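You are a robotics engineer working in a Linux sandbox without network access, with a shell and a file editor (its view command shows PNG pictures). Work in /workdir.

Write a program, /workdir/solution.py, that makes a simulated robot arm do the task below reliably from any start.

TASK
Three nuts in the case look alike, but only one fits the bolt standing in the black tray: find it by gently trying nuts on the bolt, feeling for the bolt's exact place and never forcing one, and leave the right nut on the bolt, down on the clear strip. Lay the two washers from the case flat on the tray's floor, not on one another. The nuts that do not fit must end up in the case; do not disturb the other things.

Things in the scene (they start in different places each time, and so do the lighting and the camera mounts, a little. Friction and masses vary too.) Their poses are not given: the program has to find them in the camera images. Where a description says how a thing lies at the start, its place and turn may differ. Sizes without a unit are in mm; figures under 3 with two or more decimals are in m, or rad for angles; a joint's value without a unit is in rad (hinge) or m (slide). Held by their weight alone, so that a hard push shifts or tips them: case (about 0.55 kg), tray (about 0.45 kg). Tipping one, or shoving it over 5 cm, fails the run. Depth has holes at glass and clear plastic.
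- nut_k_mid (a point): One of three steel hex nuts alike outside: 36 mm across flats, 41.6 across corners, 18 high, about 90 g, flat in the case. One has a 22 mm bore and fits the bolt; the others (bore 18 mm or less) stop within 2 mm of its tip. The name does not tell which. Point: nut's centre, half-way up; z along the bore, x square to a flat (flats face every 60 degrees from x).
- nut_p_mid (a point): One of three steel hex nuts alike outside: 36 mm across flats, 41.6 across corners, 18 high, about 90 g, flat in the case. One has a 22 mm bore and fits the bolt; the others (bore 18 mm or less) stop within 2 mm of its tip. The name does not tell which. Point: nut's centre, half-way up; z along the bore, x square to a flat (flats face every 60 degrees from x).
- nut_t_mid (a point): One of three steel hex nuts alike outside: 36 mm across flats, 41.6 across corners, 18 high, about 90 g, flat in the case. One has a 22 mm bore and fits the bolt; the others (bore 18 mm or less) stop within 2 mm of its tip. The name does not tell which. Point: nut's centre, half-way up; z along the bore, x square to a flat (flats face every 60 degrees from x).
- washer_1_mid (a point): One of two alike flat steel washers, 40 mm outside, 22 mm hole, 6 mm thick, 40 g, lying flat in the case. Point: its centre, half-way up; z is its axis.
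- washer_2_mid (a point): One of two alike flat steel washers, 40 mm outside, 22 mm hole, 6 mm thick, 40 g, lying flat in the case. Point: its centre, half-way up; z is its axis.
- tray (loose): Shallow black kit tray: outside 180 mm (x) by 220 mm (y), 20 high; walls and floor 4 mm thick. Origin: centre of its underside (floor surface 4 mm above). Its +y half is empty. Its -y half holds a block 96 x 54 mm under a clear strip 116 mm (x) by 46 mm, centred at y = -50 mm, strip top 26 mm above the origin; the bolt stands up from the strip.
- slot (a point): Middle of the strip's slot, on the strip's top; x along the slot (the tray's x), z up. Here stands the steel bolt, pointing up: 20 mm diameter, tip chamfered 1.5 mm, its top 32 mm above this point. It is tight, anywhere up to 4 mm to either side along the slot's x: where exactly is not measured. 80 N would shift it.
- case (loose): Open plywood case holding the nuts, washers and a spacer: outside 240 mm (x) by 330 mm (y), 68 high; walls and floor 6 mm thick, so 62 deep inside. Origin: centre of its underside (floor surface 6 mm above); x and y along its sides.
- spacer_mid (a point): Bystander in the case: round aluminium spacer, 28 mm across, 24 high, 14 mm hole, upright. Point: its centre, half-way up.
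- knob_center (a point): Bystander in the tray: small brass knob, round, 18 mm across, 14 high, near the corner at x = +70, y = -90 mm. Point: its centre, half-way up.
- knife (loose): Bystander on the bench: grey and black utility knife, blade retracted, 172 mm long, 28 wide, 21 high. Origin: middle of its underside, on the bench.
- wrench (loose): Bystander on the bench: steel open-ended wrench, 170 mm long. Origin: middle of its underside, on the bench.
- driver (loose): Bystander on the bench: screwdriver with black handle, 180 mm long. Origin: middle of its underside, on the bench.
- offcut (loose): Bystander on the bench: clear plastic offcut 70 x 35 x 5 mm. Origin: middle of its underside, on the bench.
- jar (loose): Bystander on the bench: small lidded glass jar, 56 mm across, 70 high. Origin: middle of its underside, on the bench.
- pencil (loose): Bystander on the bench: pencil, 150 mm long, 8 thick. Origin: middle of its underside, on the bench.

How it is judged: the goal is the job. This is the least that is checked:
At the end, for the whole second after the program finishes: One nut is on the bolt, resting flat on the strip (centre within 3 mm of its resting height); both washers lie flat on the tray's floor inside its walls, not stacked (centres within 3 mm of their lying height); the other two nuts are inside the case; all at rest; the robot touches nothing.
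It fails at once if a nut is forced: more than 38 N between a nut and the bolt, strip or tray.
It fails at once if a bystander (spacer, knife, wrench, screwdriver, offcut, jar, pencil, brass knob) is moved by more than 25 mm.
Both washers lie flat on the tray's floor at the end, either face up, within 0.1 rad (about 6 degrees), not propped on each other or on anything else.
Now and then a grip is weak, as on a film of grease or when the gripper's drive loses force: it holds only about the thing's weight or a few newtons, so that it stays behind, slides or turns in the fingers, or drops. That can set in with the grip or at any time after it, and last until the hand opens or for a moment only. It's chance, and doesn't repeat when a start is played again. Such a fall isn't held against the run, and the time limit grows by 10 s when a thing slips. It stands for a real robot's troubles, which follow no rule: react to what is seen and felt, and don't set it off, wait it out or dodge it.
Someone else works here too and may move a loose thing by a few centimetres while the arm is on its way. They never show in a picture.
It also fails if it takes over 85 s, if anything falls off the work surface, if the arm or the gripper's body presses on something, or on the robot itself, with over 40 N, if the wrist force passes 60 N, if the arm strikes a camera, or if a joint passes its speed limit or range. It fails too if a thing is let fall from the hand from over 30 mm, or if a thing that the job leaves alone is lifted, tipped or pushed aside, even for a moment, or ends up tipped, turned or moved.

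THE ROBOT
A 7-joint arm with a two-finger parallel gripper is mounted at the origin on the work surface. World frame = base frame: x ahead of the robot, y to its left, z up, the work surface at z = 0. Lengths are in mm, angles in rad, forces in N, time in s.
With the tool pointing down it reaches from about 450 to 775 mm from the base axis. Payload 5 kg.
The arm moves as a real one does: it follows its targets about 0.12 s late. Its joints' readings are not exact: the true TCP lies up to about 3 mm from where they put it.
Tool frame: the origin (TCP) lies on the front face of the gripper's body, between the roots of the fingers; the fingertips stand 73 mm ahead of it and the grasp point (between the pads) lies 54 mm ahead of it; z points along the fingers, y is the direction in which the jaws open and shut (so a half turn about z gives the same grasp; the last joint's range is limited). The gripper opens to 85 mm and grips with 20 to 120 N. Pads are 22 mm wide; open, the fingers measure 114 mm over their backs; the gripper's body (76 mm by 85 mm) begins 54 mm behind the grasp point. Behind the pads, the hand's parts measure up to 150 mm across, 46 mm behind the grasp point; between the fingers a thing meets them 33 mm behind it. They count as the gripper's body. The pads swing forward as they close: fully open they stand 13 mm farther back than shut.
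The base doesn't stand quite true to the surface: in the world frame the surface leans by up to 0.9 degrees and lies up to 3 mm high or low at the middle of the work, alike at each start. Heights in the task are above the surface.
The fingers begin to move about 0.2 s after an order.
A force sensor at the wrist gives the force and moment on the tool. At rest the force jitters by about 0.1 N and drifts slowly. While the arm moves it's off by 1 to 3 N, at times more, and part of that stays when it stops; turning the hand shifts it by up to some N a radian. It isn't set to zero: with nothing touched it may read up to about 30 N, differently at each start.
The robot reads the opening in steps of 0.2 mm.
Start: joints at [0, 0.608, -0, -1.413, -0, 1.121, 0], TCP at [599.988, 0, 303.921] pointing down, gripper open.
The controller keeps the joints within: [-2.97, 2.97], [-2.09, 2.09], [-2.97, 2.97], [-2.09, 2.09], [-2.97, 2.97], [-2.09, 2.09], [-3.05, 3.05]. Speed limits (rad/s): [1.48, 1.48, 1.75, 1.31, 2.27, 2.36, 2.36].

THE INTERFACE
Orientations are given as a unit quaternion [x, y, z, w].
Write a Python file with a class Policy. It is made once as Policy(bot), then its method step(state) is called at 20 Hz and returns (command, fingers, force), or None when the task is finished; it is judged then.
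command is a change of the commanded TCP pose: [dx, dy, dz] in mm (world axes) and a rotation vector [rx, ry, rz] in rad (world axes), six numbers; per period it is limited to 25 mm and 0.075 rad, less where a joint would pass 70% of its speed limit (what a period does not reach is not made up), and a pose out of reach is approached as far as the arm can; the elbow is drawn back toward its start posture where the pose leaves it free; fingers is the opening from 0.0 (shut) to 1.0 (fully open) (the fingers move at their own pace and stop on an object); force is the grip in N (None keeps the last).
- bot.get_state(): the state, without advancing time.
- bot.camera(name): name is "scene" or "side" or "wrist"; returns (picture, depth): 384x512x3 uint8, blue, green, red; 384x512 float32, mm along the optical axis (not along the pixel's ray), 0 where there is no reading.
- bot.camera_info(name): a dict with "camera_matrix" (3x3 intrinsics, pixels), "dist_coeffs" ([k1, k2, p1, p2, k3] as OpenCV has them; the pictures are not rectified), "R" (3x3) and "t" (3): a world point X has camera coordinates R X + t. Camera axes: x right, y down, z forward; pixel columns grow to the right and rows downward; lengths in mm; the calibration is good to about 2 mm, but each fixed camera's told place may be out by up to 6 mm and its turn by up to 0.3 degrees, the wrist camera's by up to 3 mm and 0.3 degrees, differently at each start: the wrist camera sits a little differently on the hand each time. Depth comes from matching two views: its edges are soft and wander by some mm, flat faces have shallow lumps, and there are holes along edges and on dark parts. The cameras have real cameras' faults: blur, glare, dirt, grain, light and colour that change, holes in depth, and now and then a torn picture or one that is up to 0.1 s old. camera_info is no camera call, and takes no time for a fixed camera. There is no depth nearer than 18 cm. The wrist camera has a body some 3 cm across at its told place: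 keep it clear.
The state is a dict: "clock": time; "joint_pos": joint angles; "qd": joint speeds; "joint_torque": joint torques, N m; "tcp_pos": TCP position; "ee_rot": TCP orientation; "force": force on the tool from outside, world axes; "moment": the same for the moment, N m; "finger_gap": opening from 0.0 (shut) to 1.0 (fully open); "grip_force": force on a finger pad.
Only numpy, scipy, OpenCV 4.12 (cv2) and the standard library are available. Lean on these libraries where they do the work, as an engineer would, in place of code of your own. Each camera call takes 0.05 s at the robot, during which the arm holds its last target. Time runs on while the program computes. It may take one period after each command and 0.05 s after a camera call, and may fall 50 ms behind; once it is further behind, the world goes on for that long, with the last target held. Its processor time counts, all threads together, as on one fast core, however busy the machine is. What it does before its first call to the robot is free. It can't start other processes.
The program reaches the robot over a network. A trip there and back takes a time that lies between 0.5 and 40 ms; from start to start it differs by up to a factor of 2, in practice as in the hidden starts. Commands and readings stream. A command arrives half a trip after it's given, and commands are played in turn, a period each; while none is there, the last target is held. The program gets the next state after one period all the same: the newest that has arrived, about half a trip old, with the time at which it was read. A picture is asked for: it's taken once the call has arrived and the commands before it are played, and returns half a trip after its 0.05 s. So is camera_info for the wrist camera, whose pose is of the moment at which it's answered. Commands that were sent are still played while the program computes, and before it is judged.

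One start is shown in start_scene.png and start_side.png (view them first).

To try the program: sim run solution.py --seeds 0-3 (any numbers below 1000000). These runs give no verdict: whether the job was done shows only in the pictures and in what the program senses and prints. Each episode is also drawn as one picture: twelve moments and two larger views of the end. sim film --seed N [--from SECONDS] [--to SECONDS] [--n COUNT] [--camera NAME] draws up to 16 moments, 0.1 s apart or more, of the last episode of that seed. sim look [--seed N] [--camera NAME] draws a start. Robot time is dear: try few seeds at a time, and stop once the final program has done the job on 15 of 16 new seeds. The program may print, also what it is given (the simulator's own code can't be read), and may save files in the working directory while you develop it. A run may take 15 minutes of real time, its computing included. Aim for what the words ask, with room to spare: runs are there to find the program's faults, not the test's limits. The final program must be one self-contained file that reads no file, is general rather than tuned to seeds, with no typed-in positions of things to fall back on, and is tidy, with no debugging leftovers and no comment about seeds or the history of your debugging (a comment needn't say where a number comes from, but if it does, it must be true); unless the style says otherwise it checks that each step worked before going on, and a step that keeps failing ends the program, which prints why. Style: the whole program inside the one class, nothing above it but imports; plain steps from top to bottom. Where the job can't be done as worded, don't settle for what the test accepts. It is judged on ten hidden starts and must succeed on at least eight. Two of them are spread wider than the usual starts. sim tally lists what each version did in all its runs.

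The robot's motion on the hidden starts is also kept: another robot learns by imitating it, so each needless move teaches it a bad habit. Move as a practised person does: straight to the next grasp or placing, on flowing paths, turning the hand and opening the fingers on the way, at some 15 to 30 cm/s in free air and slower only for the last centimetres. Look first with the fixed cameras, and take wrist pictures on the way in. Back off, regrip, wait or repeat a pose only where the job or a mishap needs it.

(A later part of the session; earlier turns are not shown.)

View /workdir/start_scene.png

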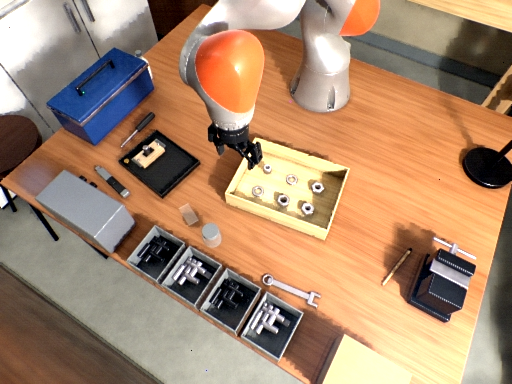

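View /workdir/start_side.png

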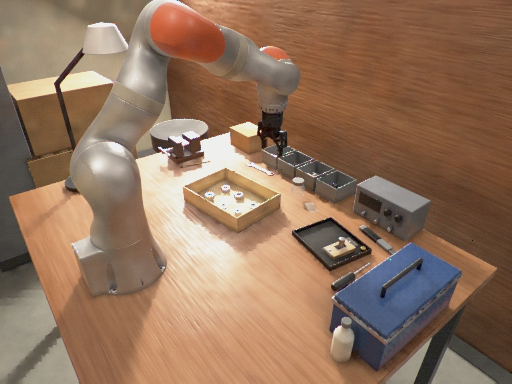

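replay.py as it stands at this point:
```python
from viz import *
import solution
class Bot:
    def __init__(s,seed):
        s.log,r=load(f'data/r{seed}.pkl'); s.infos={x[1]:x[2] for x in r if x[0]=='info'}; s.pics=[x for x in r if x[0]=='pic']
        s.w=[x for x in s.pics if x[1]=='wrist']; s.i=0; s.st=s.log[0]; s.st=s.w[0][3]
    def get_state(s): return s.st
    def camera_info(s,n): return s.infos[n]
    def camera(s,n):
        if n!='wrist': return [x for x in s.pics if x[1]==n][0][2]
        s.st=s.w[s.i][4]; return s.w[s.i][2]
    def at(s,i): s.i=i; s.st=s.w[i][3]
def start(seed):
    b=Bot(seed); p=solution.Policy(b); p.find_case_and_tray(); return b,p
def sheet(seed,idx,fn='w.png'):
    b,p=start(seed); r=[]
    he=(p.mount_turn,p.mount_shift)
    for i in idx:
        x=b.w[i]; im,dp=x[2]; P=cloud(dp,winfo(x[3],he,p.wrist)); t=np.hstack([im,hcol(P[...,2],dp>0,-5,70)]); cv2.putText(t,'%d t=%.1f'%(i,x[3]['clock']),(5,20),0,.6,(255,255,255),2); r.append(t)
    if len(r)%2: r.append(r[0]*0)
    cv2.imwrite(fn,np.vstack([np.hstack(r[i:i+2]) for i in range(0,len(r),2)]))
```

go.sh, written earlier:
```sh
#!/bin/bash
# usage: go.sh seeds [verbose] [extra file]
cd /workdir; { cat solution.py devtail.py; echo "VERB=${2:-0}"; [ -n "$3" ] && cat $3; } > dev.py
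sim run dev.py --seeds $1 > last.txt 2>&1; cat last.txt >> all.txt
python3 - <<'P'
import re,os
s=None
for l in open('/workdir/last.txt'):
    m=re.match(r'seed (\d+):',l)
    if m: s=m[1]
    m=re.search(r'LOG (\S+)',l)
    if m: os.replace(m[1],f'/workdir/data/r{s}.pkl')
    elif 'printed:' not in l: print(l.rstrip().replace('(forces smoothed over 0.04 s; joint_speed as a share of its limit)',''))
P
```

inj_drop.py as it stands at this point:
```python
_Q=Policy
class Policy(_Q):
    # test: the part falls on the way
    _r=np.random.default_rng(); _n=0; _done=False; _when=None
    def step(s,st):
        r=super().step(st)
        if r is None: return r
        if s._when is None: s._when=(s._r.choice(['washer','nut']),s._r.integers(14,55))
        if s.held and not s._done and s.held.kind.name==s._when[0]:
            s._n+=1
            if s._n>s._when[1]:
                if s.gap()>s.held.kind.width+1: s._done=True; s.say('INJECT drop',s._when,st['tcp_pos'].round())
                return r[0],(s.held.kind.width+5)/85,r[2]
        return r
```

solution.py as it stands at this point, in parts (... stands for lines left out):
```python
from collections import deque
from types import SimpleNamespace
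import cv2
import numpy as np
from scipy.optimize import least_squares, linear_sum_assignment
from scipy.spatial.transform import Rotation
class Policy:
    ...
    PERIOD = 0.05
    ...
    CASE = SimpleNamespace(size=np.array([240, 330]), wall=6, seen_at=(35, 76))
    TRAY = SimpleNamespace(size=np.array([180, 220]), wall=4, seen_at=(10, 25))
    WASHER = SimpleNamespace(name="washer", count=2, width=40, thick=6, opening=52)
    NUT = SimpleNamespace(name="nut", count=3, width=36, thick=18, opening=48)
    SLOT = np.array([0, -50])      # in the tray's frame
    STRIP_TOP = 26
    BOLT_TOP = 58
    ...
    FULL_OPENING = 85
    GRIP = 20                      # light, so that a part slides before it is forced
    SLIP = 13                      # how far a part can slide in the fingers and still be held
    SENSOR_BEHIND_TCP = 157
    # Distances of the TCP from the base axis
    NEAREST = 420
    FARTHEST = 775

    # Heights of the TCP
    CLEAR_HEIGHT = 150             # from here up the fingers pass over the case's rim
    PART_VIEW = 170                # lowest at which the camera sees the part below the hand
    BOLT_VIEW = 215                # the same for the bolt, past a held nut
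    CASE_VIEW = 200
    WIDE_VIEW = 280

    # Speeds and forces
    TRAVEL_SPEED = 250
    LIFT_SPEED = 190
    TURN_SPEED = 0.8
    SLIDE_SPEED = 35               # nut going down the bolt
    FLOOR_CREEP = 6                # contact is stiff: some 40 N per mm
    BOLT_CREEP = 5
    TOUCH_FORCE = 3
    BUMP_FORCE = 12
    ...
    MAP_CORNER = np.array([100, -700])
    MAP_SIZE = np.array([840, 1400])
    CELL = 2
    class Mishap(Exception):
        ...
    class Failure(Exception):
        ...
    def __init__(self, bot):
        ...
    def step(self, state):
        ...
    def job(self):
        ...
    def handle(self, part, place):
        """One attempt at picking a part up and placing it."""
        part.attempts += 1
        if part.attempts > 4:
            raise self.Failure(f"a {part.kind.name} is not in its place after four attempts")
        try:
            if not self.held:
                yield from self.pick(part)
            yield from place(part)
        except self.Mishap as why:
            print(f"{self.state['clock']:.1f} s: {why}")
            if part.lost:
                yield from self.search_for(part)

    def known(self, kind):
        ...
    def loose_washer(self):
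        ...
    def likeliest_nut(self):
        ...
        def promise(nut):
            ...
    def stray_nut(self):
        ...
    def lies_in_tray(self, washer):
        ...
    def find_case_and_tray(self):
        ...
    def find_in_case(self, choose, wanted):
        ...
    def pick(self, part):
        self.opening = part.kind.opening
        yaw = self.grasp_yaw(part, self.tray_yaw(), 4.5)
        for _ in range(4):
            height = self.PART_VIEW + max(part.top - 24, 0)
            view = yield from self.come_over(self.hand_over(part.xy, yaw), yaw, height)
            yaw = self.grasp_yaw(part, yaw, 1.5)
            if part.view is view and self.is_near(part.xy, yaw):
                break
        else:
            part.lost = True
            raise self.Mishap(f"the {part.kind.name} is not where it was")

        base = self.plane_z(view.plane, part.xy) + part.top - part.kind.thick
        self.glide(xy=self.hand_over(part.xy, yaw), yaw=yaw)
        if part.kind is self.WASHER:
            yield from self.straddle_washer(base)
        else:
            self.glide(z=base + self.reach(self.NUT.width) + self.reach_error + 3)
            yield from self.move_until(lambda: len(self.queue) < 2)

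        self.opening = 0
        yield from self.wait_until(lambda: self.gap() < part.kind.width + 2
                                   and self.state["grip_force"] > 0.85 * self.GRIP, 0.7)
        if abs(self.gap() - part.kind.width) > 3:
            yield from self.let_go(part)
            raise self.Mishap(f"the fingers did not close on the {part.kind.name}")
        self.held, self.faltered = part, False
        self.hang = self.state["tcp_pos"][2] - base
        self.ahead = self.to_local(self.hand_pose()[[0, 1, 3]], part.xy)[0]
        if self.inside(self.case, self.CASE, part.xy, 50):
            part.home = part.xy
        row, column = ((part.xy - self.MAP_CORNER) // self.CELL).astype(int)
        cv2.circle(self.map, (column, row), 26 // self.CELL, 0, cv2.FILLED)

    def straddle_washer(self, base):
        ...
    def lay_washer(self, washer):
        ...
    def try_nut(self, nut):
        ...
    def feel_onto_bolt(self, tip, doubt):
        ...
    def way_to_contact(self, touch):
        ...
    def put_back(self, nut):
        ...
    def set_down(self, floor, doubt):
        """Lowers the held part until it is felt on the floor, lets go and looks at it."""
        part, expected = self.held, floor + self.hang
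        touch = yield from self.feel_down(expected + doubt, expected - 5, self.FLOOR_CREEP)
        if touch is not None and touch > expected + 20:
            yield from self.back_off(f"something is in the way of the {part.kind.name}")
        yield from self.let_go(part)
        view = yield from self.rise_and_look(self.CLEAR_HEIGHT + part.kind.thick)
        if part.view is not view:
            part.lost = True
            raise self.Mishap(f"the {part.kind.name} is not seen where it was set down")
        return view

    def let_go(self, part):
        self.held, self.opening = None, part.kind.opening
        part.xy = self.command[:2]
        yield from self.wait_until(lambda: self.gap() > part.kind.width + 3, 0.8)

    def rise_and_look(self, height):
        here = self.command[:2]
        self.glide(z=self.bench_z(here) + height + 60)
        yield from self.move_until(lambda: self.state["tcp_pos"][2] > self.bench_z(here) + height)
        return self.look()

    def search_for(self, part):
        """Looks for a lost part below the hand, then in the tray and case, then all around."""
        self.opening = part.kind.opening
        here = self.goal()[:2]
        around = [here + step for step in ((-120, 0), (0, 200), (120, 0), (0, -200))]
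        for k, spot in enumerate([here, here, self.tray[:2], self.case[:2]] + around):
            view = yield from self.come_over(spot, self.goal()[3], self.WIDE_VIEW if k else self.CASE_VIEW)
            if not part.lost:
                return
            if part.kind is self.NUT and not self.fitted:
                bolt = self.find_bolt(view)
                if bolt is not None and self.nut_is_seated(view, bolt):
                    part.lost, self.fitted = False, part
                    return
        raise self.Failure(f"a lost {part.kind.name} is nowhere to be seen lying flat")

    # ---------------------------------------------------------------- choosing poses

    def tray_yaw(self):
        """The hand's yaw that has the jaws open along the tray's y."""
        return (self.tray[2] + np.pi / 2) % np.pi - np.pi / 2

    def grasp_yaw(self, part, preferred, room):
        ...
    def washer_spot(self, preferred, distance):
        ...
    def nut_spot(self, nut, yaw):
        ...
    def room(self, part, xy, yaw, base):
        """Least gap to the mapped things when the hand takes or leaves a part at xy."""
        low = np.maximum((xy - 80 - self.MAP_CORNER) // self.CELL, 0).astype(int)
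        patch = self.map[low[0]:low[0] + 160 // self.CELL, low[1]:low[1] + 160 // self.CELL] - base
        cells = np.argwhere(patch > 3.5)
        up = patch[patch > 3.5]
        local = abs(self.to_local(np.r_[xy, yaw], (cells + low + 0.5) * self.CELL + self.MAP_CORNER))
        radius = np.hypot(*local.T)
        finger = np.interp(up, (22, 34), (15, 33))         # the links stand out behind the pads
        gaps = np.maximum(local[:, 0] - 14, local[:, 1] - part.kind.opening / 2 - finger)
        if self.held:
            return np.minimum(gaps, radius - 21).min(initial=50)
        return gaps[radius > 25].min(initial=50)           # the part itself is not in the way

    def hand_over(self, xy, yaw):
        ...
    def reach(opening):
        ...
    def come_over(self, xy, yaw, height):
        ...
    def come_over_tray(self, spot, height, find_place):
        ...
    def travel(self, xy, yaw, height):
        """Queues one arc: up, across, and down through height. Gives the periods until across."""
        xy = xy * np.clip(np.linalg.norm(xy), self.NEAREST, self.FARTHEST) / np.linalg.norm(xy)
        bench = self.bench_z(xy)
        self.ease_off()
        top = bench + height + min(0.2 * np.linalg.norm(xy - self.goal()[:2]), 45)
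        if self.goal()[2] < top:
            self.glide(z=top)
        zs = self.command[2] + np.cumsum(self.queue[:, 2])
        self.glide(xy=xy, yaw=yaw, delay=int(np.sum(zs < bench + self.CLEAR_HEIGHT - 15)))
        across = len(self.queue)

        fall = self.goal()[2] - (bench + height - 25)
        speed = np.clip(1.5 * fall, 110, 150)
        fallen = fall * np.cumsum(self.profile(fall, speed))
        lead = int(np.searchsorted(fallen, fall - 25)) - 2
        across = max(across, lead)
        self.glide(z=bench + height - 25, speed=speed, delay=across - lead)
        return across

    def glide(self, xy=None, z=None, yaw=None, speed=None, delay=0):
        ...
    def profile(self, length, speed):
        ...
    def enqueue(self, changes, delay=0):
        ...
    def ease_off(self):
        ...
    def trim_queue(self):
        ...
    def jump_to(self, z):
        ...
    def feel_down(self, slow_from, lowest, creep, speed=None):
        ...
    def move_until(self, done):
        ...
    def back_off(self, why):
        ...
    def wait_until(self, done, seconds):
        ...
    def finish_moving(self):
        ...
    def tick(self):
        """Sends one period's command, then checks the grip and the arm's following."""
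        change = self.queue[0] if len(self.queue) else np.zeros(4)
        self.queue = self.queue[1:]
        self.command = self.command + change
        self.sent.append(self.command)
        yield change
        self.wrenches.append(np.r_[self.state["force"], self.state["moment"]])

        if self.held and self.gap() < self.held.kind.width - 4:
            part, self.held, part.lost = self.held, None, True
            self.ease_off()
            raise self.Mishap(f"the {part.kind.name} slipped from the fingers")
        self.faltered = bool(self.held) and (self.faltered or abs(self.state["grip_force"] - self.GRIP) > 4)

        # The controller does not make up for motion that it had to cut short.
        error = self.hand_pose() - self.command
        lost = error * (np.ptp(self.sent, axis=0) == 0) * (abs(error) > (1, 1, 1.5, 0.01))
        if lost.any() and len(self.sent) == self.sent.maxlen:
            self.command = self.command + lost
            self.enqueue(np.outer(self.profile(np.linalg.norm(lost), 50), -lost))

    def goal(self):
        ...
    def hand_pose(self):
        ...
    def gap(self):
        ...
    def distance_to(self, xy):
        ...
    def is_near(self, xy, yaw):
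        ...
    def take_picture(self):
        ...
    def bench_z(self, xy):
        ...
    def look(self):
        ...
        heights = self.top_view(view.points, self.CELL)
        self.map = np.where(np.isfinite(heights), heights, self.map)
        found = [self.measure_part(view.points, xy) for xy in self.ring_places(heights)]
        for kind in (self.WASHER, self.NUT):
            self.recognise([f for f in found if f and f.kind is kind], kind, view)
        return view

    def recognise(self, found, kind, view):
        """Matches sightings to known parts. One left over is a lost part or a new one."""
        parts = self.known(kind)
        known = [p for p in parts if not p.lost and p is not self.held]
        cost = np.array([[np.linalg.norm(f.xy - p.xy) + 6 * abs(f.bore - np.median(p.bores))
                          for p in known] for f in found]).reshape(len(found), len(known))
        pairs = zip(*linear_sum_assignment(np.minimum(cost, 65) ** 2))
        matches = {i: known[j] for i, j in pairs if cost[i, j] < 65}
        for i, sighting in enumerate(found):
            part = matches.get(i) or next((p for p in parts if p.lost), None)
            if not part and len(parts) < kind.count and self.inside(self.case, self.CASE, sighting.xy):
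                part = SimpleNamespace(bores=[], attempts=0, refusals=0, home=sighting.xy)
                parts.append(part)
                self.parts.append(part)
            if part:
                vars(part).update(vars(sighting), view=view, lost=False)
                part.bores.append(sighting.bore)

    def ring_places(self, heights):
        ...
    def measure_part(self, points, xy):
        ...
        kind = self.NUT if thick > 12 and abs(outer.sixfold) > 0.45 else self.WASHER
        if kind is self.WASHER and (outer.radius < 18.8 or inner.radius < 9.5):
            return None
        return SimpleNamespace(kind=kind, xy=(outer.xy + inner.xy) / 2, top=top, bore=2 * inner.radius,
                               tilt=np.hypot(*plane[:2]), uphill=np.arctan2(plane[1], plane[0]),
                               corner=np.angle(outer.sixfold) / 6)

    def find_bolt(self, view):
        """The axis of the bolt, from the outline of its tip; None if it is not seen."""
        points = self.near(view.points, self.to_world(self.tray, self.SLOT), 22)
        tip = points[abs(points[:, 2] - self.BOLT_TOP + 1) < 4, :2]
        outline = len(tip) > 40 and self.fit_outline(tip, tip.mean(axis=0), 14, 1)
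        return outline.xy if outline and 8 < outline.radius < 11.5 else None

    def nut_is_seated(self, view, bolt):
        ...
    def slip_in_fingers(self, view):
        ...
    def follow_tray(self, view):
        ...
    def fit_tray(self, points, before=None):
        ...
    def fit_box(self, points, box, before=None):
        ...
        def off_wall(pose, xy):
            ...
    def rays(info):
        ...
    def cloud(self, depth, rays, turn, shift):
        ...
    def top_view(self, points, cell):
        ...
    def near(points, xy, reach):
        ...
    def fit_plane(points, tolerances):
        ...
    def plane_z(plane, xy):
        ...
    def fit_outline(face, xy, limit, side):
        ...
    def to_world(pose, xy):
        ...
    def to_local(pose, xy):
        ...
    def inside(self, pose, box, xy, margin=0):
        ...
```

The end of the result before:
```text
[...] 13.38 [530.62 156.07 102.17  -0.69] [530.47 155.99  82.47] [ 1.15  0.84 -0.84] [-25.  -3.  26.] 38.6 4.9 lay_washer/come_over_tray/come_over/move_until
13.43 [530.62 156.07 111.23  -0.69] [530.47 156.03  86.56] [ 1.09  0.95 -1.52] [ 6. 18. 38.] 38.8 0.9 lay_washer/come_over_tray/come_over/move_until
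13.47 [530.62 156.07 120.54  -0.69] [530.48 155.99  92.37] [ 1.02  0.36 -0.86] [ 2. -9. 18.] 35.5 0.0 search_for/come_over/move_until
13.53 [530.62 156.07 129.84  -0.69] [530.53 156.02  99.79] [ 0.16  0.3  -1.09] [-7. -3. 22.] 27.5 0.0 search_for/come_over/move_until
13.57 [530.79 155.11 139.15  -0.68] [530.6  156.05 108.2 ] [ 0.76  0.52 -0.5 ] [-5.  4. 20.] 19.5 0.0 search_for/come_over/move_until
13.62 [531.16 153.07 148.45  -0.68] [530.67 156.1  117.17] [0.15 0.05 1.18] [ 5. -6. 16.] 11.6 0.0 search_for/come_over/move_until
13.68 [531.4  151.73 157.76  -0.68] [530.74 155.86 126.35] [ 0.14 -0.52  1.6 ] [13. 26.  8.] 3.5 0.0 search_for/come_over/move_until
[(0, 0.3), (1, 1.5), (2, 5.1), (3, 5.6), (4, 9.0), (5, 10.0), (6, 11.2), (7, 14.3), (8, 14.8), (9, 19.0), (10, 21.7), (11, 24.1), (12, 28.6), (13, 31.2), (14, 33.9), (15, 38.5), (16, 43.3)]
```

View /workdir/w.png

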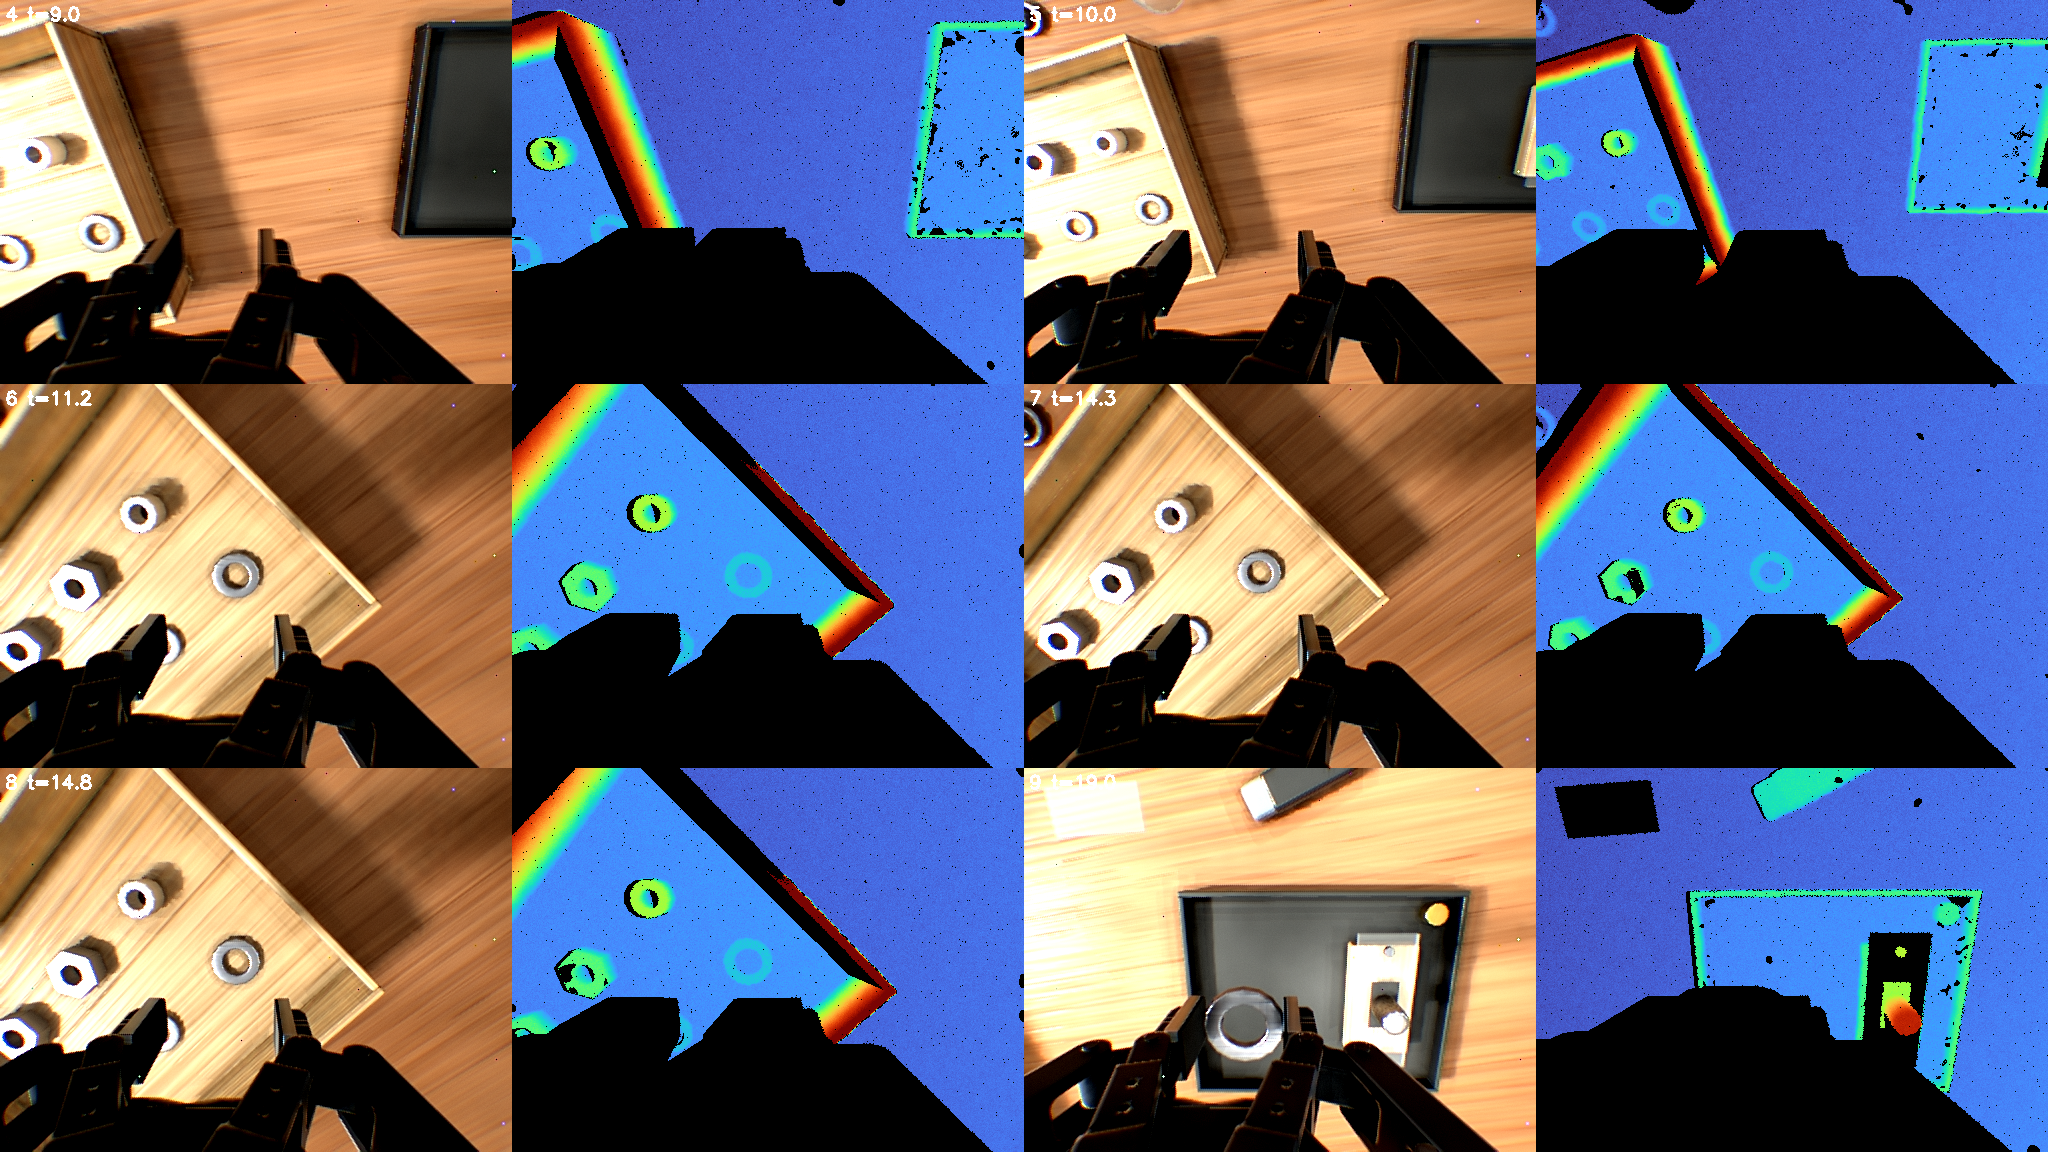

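```bash
cd /workdir; python3 - <<'E'
s=open('solution.py').read()
def rep(a,b,n=1):
    global s
    assert s.count(a)==n,(s.count(a),a); s=s.replace(a,b)
def between(a,b,new):
    global s
    i=s.index(a); j=s.index(b,i); s=s[:i]+new+s[j:]
rep('''            yaw = self.grasp_yaw(part, yaw, 1.5)
            if part.view is view and self.is_near(part.xy, yaw):
                break
        else:
            part.lost = True
            raise self.Mishap(f"the {part.kind.name} is not where it was")
''','''            if part.view is not view:
                part.lost = True
                raise self.Mishap(f"the {part.kind.name} is not where it was")
            yaw = self.grasp_yaw(part, yaw, 1.5)
            if self.is_near(part.xy, yaw):
                break
        else:
            raise self.Mishap(f"the hand cannot get over the {part.kind.name}")
''')
rep('''        if part.attempts > 4:
            raise self.Failure(f"a {part.kind.name} is not in its place after four attempts")''','''        if part.attempts > 5:
            raise self.Failure(f"a {part.kind.name} is not in its place after five attempts")''')
rep("abs(self.gap() - part.kind.width) > 3:","not -4 < self.gap() - part.kind.width < 3:")
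rep("self.held.kind.width - 4:","self.held.kind.width - 5:")
rep('''            part, self.held, part.lost = self.held, None, True
''','''            part, self.held = self.held, None
            part.lost, part.xy = True, self.state["tcp_pos"][:2]
''')
between("    def search_for(","            if not part.lost",'''    def search_for(self, part):
        """Looks for a lost part where it was last, then in the tray and case, then all around."""
        self.opening = part.kind.opening
        around = part.xy + np.array([(-120, 0), (0, 200), (120, 0), (0, -200)])
        for k, spot in enumerate([part.xy, part.xy - (40, 0), self.tray[:2], self.case[:2], *around]):
            height = self.WIDE_VIEW if k else self.BOLT_VIEW
            view = yield from self.come_over(spot, self.goal()[3], height)
''')
open('solution.py','w').write(s)
E
sed -i "s/integers(14,55)/integers(18,52)/" inj_drop.py; ./go.sh 45-54 0 inj_drop.py | grep -v ' try '
```

```text
seed 45: ran (34.63 s, 0.11 s of it while the program computed)
  peaks : {'wrist_N': 25.98, 'joint_speed': 0.41}
    22.31 INJECT drop ('nut', 50) [ 459. -171.  223.]
    22.7 s: the nut slipped from the fingers
    32.83 seated True nut-bolt [ 1.11 -0.11]
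    Done: the nut is down on the strip and both washers lie in the tray.
seed 46: ran (35.53 s, 0.13 s of it while the program computed)
  peaks : {'wrist_N': 14.39, 'joint_speed': 0.47}
    5.68 INJECT drop ('washer', 31) [542. -61. 216.]
    6.0 s: the washer slipped from the fingers
    6.70 MOVED [('washer', array([ 0., 35.]))] tcp [ 544. -128.  217.    0.]
    33.73 seated True nut-bolt [-0.54  0.58]
    Done: the nut is down on the strip and both washers lie in the tray.
seed 47: ran (36.89 s, 0.12 s of it while the program computed)
  peaks : {'wrist_N': 18.15, 'joint_speed': 0.36}
    5.71 INJECT drop ('washer', 30) [519. -11. 217.]
    6.1 s: the washer slipped from the fingers
    6.77 MOVED [('washer', array([ 8., 62.]))] tcp [499. -97. 227.   0.]
    35.08 seated True nut-bolt [-0.93 -0.52]
    Done: the nut is down on the strip and both washers lie in the tray.
seed 48: ran (35.08 s, 0.08 s of it while the program computed)
  peaks : {'wrist_N': 18.72, 'joint_speed': 0.32}
    5.78 INJECT drop ('washer', 33) [550. -45. 217.]
    6.1 s: the washer slipped from the fingers
    6.85 MOVED [('washer', array([ 2., 69.]))] tcp [ 549. -131.  226.    0.]
    33.27 seated True nut-bolt [-0.09  0.2 ]
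    Done: the nut is down on the strip and both washers lie in the tray.
seed 49: ran (35.58 s, 0.16 s of it while the program computed)
  peaks : {'wrist_N': 17.14, 'joint_speed': 0.37}
    5.17 INJECT drop ('washer', 21) [528. -26. 218.]
    5.5 s: the washer slipped from the fingers
    6.23 MOVED [('washer', array([  3., 110.]))] tcp [ 522. -112.  227.    0.]
    33.77 seated True nut-bolt [0.09 0.41]
    Done: the nut is down on the strip and both washers lie in the tray.
seed 50: ran (35.9 s, 0.1 s of it while the program computed)
  peaks : {'wrist_N': 23.96, 'joint_speed': 0.4}
    5.91 INJECT drop ('washer', 27) [533.  43. 219.]
    6.3 s: the washer slipped from the fingers
    6.97 MOVED [('washer', array([-60., 199.]))] tcp [527. -44. 229.   0.]
    34.09 seated True nut-bolt [-0.1 -0. ]
    Done: the nut is down on the strip and both washers lie in the tray.
seed 51: ran (38.57 s, 0.11 s of it while the program computed)
  peaks : {'wrist_N': 19.56, 'joint_speed': 0.5}
    7.23 TRAY [470.63 287.95   0.17] [482.87734559 291.14479642   0.17229969]
    26.15 INJECT drop ('nut', 20) [ 441. -126.  254.]
    26.5 s: the nut slipped from the fingers
    27.22 MOVED [('nut', array([-16., -28.]))] tcp [453. -40. 232.   1.]
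    36.76 seated True nut-bolt [0.65 0.18]
    Done: the nut is down on the strip and both washers lie in the tray.
seed 52: ran (39.93 s, 0.11 s of it while the program computed)
  peaks : {'wrist_N': 20.24, 'joint_speed': 0.44}
    13.2 s: the washer slipped from the fingers
    27.02 INJECT drop ('nut', 18) [ 514. -165.  241.]
    27.4 s: the nut slipped from the fingers
    30.99 seated False nut-bolt False
    35.72 seated False nut-bolt False
    Stopped: a lost nut is nowhere to be seen lying flat
seed 53: ran (36.88 s, 0.13 s of it while the program computed)
  peaks : {'wrist_N': 17.38, 'joint_speed': 0.48}
    24.02 INJECT drop ('nut', 34) [592.  78. 253.]
    24.4 s: the nut slipped from the fingers
    24.94 seated False nut-bolt None
    25.91 seated False nut-bolt False
    26.62 seated False nut-bolt False
    30.94 seated False nut-bolt False
    32.61 seated False nut-bolt None
    35.58 seated False nut-bolt None
    Stopped: a lost nut is nowhere to be seen lying flat
seed 54: ran (36.15 s, 0.14 s of it while the program computed)
  peaks : {'wrist_N': 20.71, 'joint_speed': 0.43}
    22.80 INJECT drop ('nut', 24) [ 455. -177.  259.]
    23.1 s: the nut slipped from the fingers
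    23.87 MOVED [('nut', array([-15., -43.]))] tcp [479. -92. 231.  -0.]
    34.34 seated True nut-bolt [ 0.68 -0.65]
    Done: the nut is down on the strip and both washers lie in the tray.
seed 45 drawn, picture: /workdir/pics/film_70_45.png
seed 46 drawn, picture: /workdir/pics/film_70_46.png
seed 47 drawn, picture: /workdir/pics/film_70_47.png
seed 48 drawn, picture: /workdir/pics/film_70_48.png
seed 49 drawn, picture: /workdir/pics/film_70_49.png
seed 50 drawn, picture: /workdir/pics/film_70_50.png
seed 51 drawn, picture: /workdir/pics/film_70_51.png
seed 52 drawn, picture: /workdir/pics/film_70_52.png
seed 53 drawn, picture: /workdir/pics/film_70_53.png
seed 54 drawn, picture: /workdir/pics/film_70_54.png
10 run
```

```bash
cd /workdir; python3 - <<'E'
from replay import *
for s,t0,fn in ((52,27.5,'w.png'),(53,24.5,'o.png')):
    b,p=start(s); idx=[i for i,x in enumerate(b.w) if x[3]['clock']>t0]; sheet(s,idx[:4],fn)
E
```

View /workdir/w.png

View /workdir/o.png

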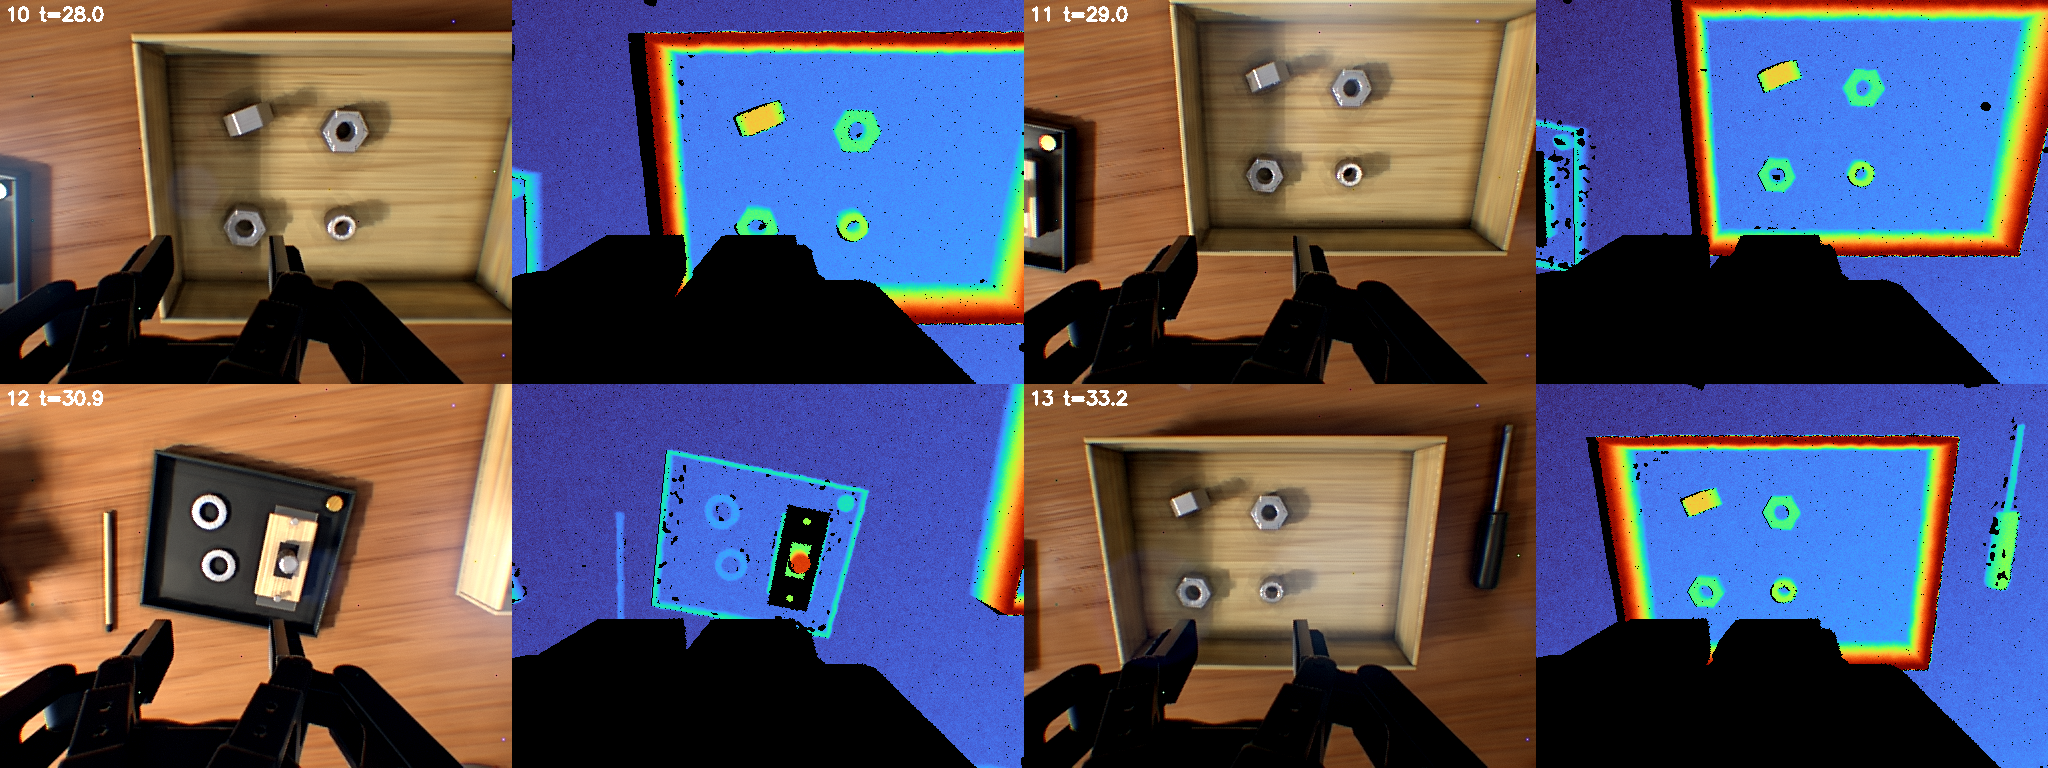

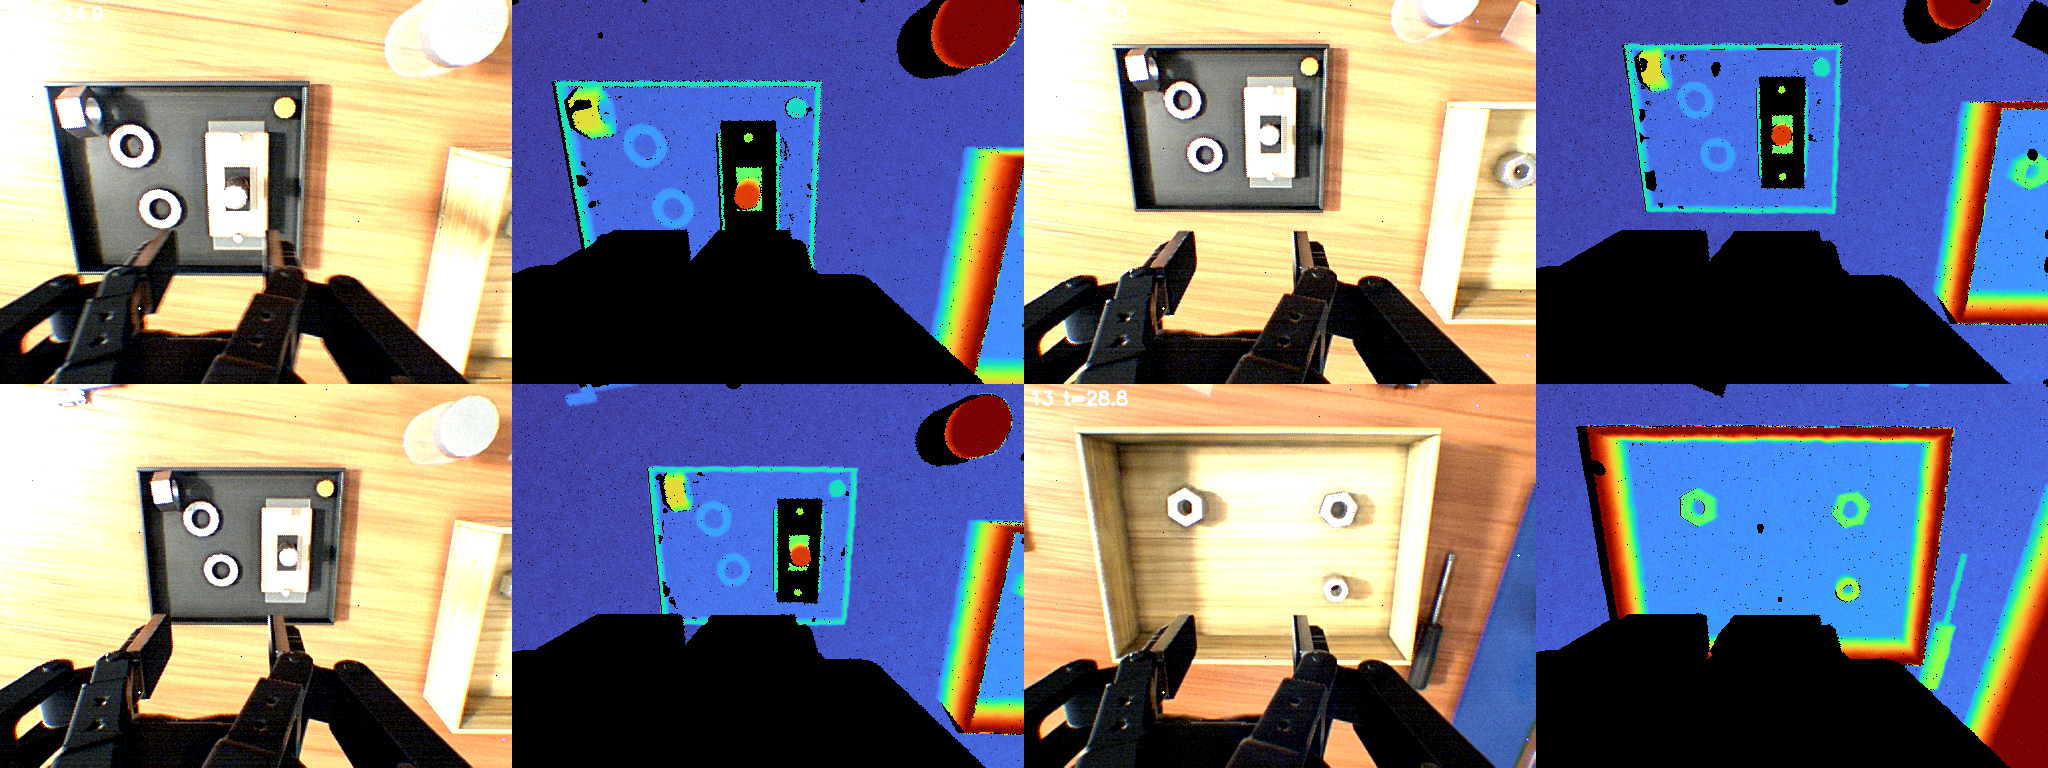

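```bash
cd /workdir; python3 - <<'E'
s=open('solution.py').read()
def rep(a,b,n=1):
    global s
    assert s.count(a)==n,(s.count(a),a); s=s.replace(a,b)
def between(a,b,new):
    global s
    i=s.index(a); j=s.index(b,i); s=s[:i]+new+s[j:]
between("    def search_for(","    # ---------------------------------------------------------------- choosing",'''    def search_for(self, part):
        """Looks for a lost part where it was last, then in the tray and case, then all around."""
        self.opening = part.kind.opening
        around = part.xy + np.array([(-120, 0), (0, 200), (120, 0), (0, -200)])
        for k, spot in enumerate([part.xy, part.xy - (40, 0), self.tray[:2], self.case[:2], *around]):
            height = self.WIDE_VIEW if k else self.BOLT_VIEW
            view = yield from self.come_over(spot, self.goal()[3], height)
            for _ in range(3):
                standing = part.lost and self.find_standing(view, part.kind)
                if standing:
                    view = yield from self.tip_over(part, standing)
            if not part.lost:
                return
            bolt = self.find_bolt(view) if part.kind is self.NUT and not self.fitted else None
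            if bolt is not None and self.nut_is_seated(view, bolt):
                part.lost, self.fitted = False, part
                return
        raise self.Failure(f"a lost {part.kind.name} is nowhere to be seen")

    def tip_over(self, part, standing):
        """Pushes over a part that has landed on its edge. Gives the next picture of it."""
        self.opening = 0
        view = yield from self.come_over(standing.xy, standing.yaw, self.CASE_VIEW)
        standing = self.find_standing(view, part.kind)
        if standing:
            self.unmap(standing.xy)
            floor, edge = standing.top - part.kind.width, standing.top - 7
            back = part.kind.thick / 2 + self.PAD_WIDTH / 2 + 5
            axis = np.array([np.cos(standing.yaw), np.sin(standing.yaw)])
            way = max((axis, -axis), key=lambda way:
                      3 * min(self.room(part, standing.xy - back * way, standing.yaw, edge - 4), 0)
                      + min(self.room(part, standing.xy + 27 * way, standing.yaw, floor), 5))
            z = self.plane_z(view.plane, standing.xy) + edge + self.reach(0) + (self.reach_error or 0)
            start = self.hand_over(standing.xy - back * way, standing.yaw)
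            self.glide(xy=start, yaw=standing.yaw)
            self.glide(z=z, delay=4)
            yield from self.move_until(lambda: False)
            self.glide(xy=start + 28 * way, z=z + 8, speed=40)
            yield from self.move_until(lambda: False)
            self.opening = part.kind.opening
            view = yield from self.come_over(standing.xy + 27 * way, standing.yaw, self.BOLT_VIEW)
        return view

''')
rep("    GRIP = 20 ","    PAD_WIDTH = 22\n    GRIP = 20 ")
rep('''        row, column = ((part.xy - self.MAP_CORNER) // self.CELL).astype(int)
        cv2.circle(self.map, (column, row), 26 // self.CELL, 0, cv2.FILLED)
''','''        self.unmap(part.xy)
''')
rep('''    def recognise(''','''    def unmap(self, xy):
        row, column = ((xy - self.MAP_CORNER) // self.CELL).astype(int)
        cv2.circle(self.map, (column, row), 25 // self.CELL, 0, cv2.FILLED)

    def recognise(''')
rep('''        if self.held:
            return np.minimum(gaps, radius - 21).min(initial=50)
''','''        if part is self.held or part.lost:
            return np.minimum(gaps, radius - 21).min(initial=50)
''')
rep('''    def find_bolt(''','''    def find_standing(self, view, kind):
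        """A part on its edge, known by the size of what stands above the flat ones; or None."""
        heights = self.top_view(view.points, self.CELL)
        tall = cv2.morphologyEx((heights > 31).astype(np.uint8), cv2.MORPH_CLOSE, np.ones((2, 2)))
        for contour in cv2.findContours(tall, cv2.RETR_LIST, cv2.CHAIN_APPROX_NONE)[0]:
            middle, sides, _ = cv2.minAreaRect(contour)
            xy = (np.array(middle[::-1]) + 0.5) * self.CELL + self.MAP_CORNER
            if not 22 < self.CELL * max(sides) < 44 or min(sides) < 1:
                continue
            points = self.near(view.points, xy, 24)
            top = np.percentile(points[points[:, 2] > 31, 2], 80)
            crest = points[abs(points[:, 2] - top + 4) < 6, :2]
            middle, sides, turn = cv2.minAreaRect(crest)
            if -2 < top - kind.width < 9 and abs(min(sides) - kind.thick - 1) < 3.5:
                yaw = np.radians(turn + 90 * (sides[1] < sides[0]))        # along its bore
                return SimpleNamespace(xy=np.array(middle), top=top, yaw=(yaw + np.pi / 2) % np.pi - np.pi / 2)
        return None

    def find_bolt(''')
rep("BOLT_VIEW = 215","BOLT_VIEW = 208")
rep("self.goal()[:2]), 45)","self.goal()[:2]), 38)")
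open('solution.py','w').write(s)
E
python3 - <<'E'
from replay import *
import glob,re
for f in sorted(glob.glob('data/r[0-9]*.pkl')):
    s=int(re.findall(r'\d+',f)[0]); b,p=start(s)
    for i in range(len(b.w)):
        b.at(i); v=p.take_picture()
        for k in (p.NUT,p.WASHER):
            r=p.find_standing(v,k)
            if r: print(s,i,k.name,r.xy,round(r.top,1),round(np.degrees(r.yaw)),'case',p.to_local(p.case,r.xy),'tray',p.to_local(p.tray,r.xy))
E
```

```text
11 6 washer [ 424.45 -270.43] 46.4 45 case [ -64.93 -482.64] tray [  6.97 -43.56]
11 10 washer [544.09 364.37] 38.6 83 case [-22.58 161.94] tray [-38.21 600.83]
12 12 washer [ 355.51 -263.51] 48.8 -6 case [-107.72  -24.42] tray [ -62.63 -598.87]
20 8 washer [353.41 -81.36] 39.0 89 case [-88.08 169.48] tray [-160.25 -192.59]
28 9 washer [357.42 310.4 ] 43.4 -4 case [-110.65    3.02] tray [ -4.34 504.43]
3 8 washer [ 493.19 -569.76] 38.6 88 case [ -41.05 -375.04] tray [ 205.02 -838.42]
30 0 washer [510.97 291.93] 39.4 90 case [ -5.82 157.87] tray [-94.76 518.04]
30 3 washer [519.61 -30.83] 38.5 -87 case [  -6.99 -165.  ] tray [ -4.16 208.14]
30 6 washer [ 467.57 -277.77] 46.4 33 case [ -66.53 -410.24] tray [  8.44 -43.91]
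35 7 washer [462.18 209.56] 47.3 66 case [ 95.07 461.71] tray [ 13.79 -40.3 ]
4 7 washer [ 554.08 -287.98] 47.5 40 case [  61.43 -386.22] tray [ 11.6  -45.18]
40 2 washer [ 499.86 -442.61] 39.2 84 case [  54.45 -158.94] tray [  61.46 -726.06]
40 3 washer [ 499.24 -442.27] 39.3 81 case [  53.79 -158.68] tray [  60.8  -725.79]
40 4 washer [ 499.02 -442.19] 39.4 82 case [  53.56 -158.62] tray [  60.56 -725.74]
41 2 washer [406.42 198.35] 43.4 7 case [-112.25  -29.09] tray [-16.98 374.16]
41 3 washer [406.25 198.71] 44.0 4 case [-112.37  -28.72] tray [-17.13 374.53]
41 4 washer [406.29 199.7 ] 42.9 5 case [-112.24  -27.73] tray [-17.04 375.51]
41 18 washer [420.35 105.71] 44.7 7 case [-107.43 -122.65] tray [ -7.94 280.92]
42 1 washer [843.87 -83.28] 47.1 -2 case [ 259.23 -310.07] tray [323.77  58.11]
42 11 washer [821.38 101.19] 44.1 2 case [ 245.44 -124.75] tray [336.85 243.48]
44 0 washer [518.67 285.76] 42.0 -81 case [ 11.18 162.66] tray [ 13.31 577.44]
44 2 washer [446.93 -49.97] 38.9 -81 case [ -98.97 -162.5 ] tray [-18.83 235.63]
50 0 washer [399.25 167.17] 48.6 9 case [-109.92   18.62] tray [-74.77 356.07]
52 10 nut [561.81 -94.77] 42.4 13 case [54.01 84.39] tray [ 185.95 -322.27]
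52 11 nut [562.03 -93.67] 42.3 14 case [54.04 85.51] tray [ 185.8  -321.16]
52 13 nut [560.34 -94.85] 42.3 12 case [52.57 84.07] tray [ 184.58 -322.82]
52 14 nut [561.75 -93.76] 42.3 14 case [53.78 85.38] tray [ 185.56 -321.33]
52 15 nut [563.42 -94.36] 42.2 12 case [55.53 85.05] tray [ 187.34 -321.36]
52 16 nut [560.81 -95.77] 42.3 9 case [53.19 83.23] tray [ 185.33 -323.54]
52 16 washer [814.41 111.34] 46.1 3 case [269.34 329.18] tray [357.82 -45.24]
52 17 nut [559.29 -96.76] 42.3 11 case [51.85 82.01] tray [ 184.21 -324.98]
53 10 nut [642.22 228.83] 40.2 -76 case [169.68 489.74] tray [65.44 73.73]
53 11 nut [642.41 228.78] 40.3 -74 case [169.86 489.65] tray [65.62 73.65]
53 12 nut [642.47 229.  ] 40.4 -75 case [169.95 489.86] tray [65.7  73.86]
53 15 nut [645.26 229.78] 40.4 -75 case [172.83 490.18] tray [68.57 74.29]
```

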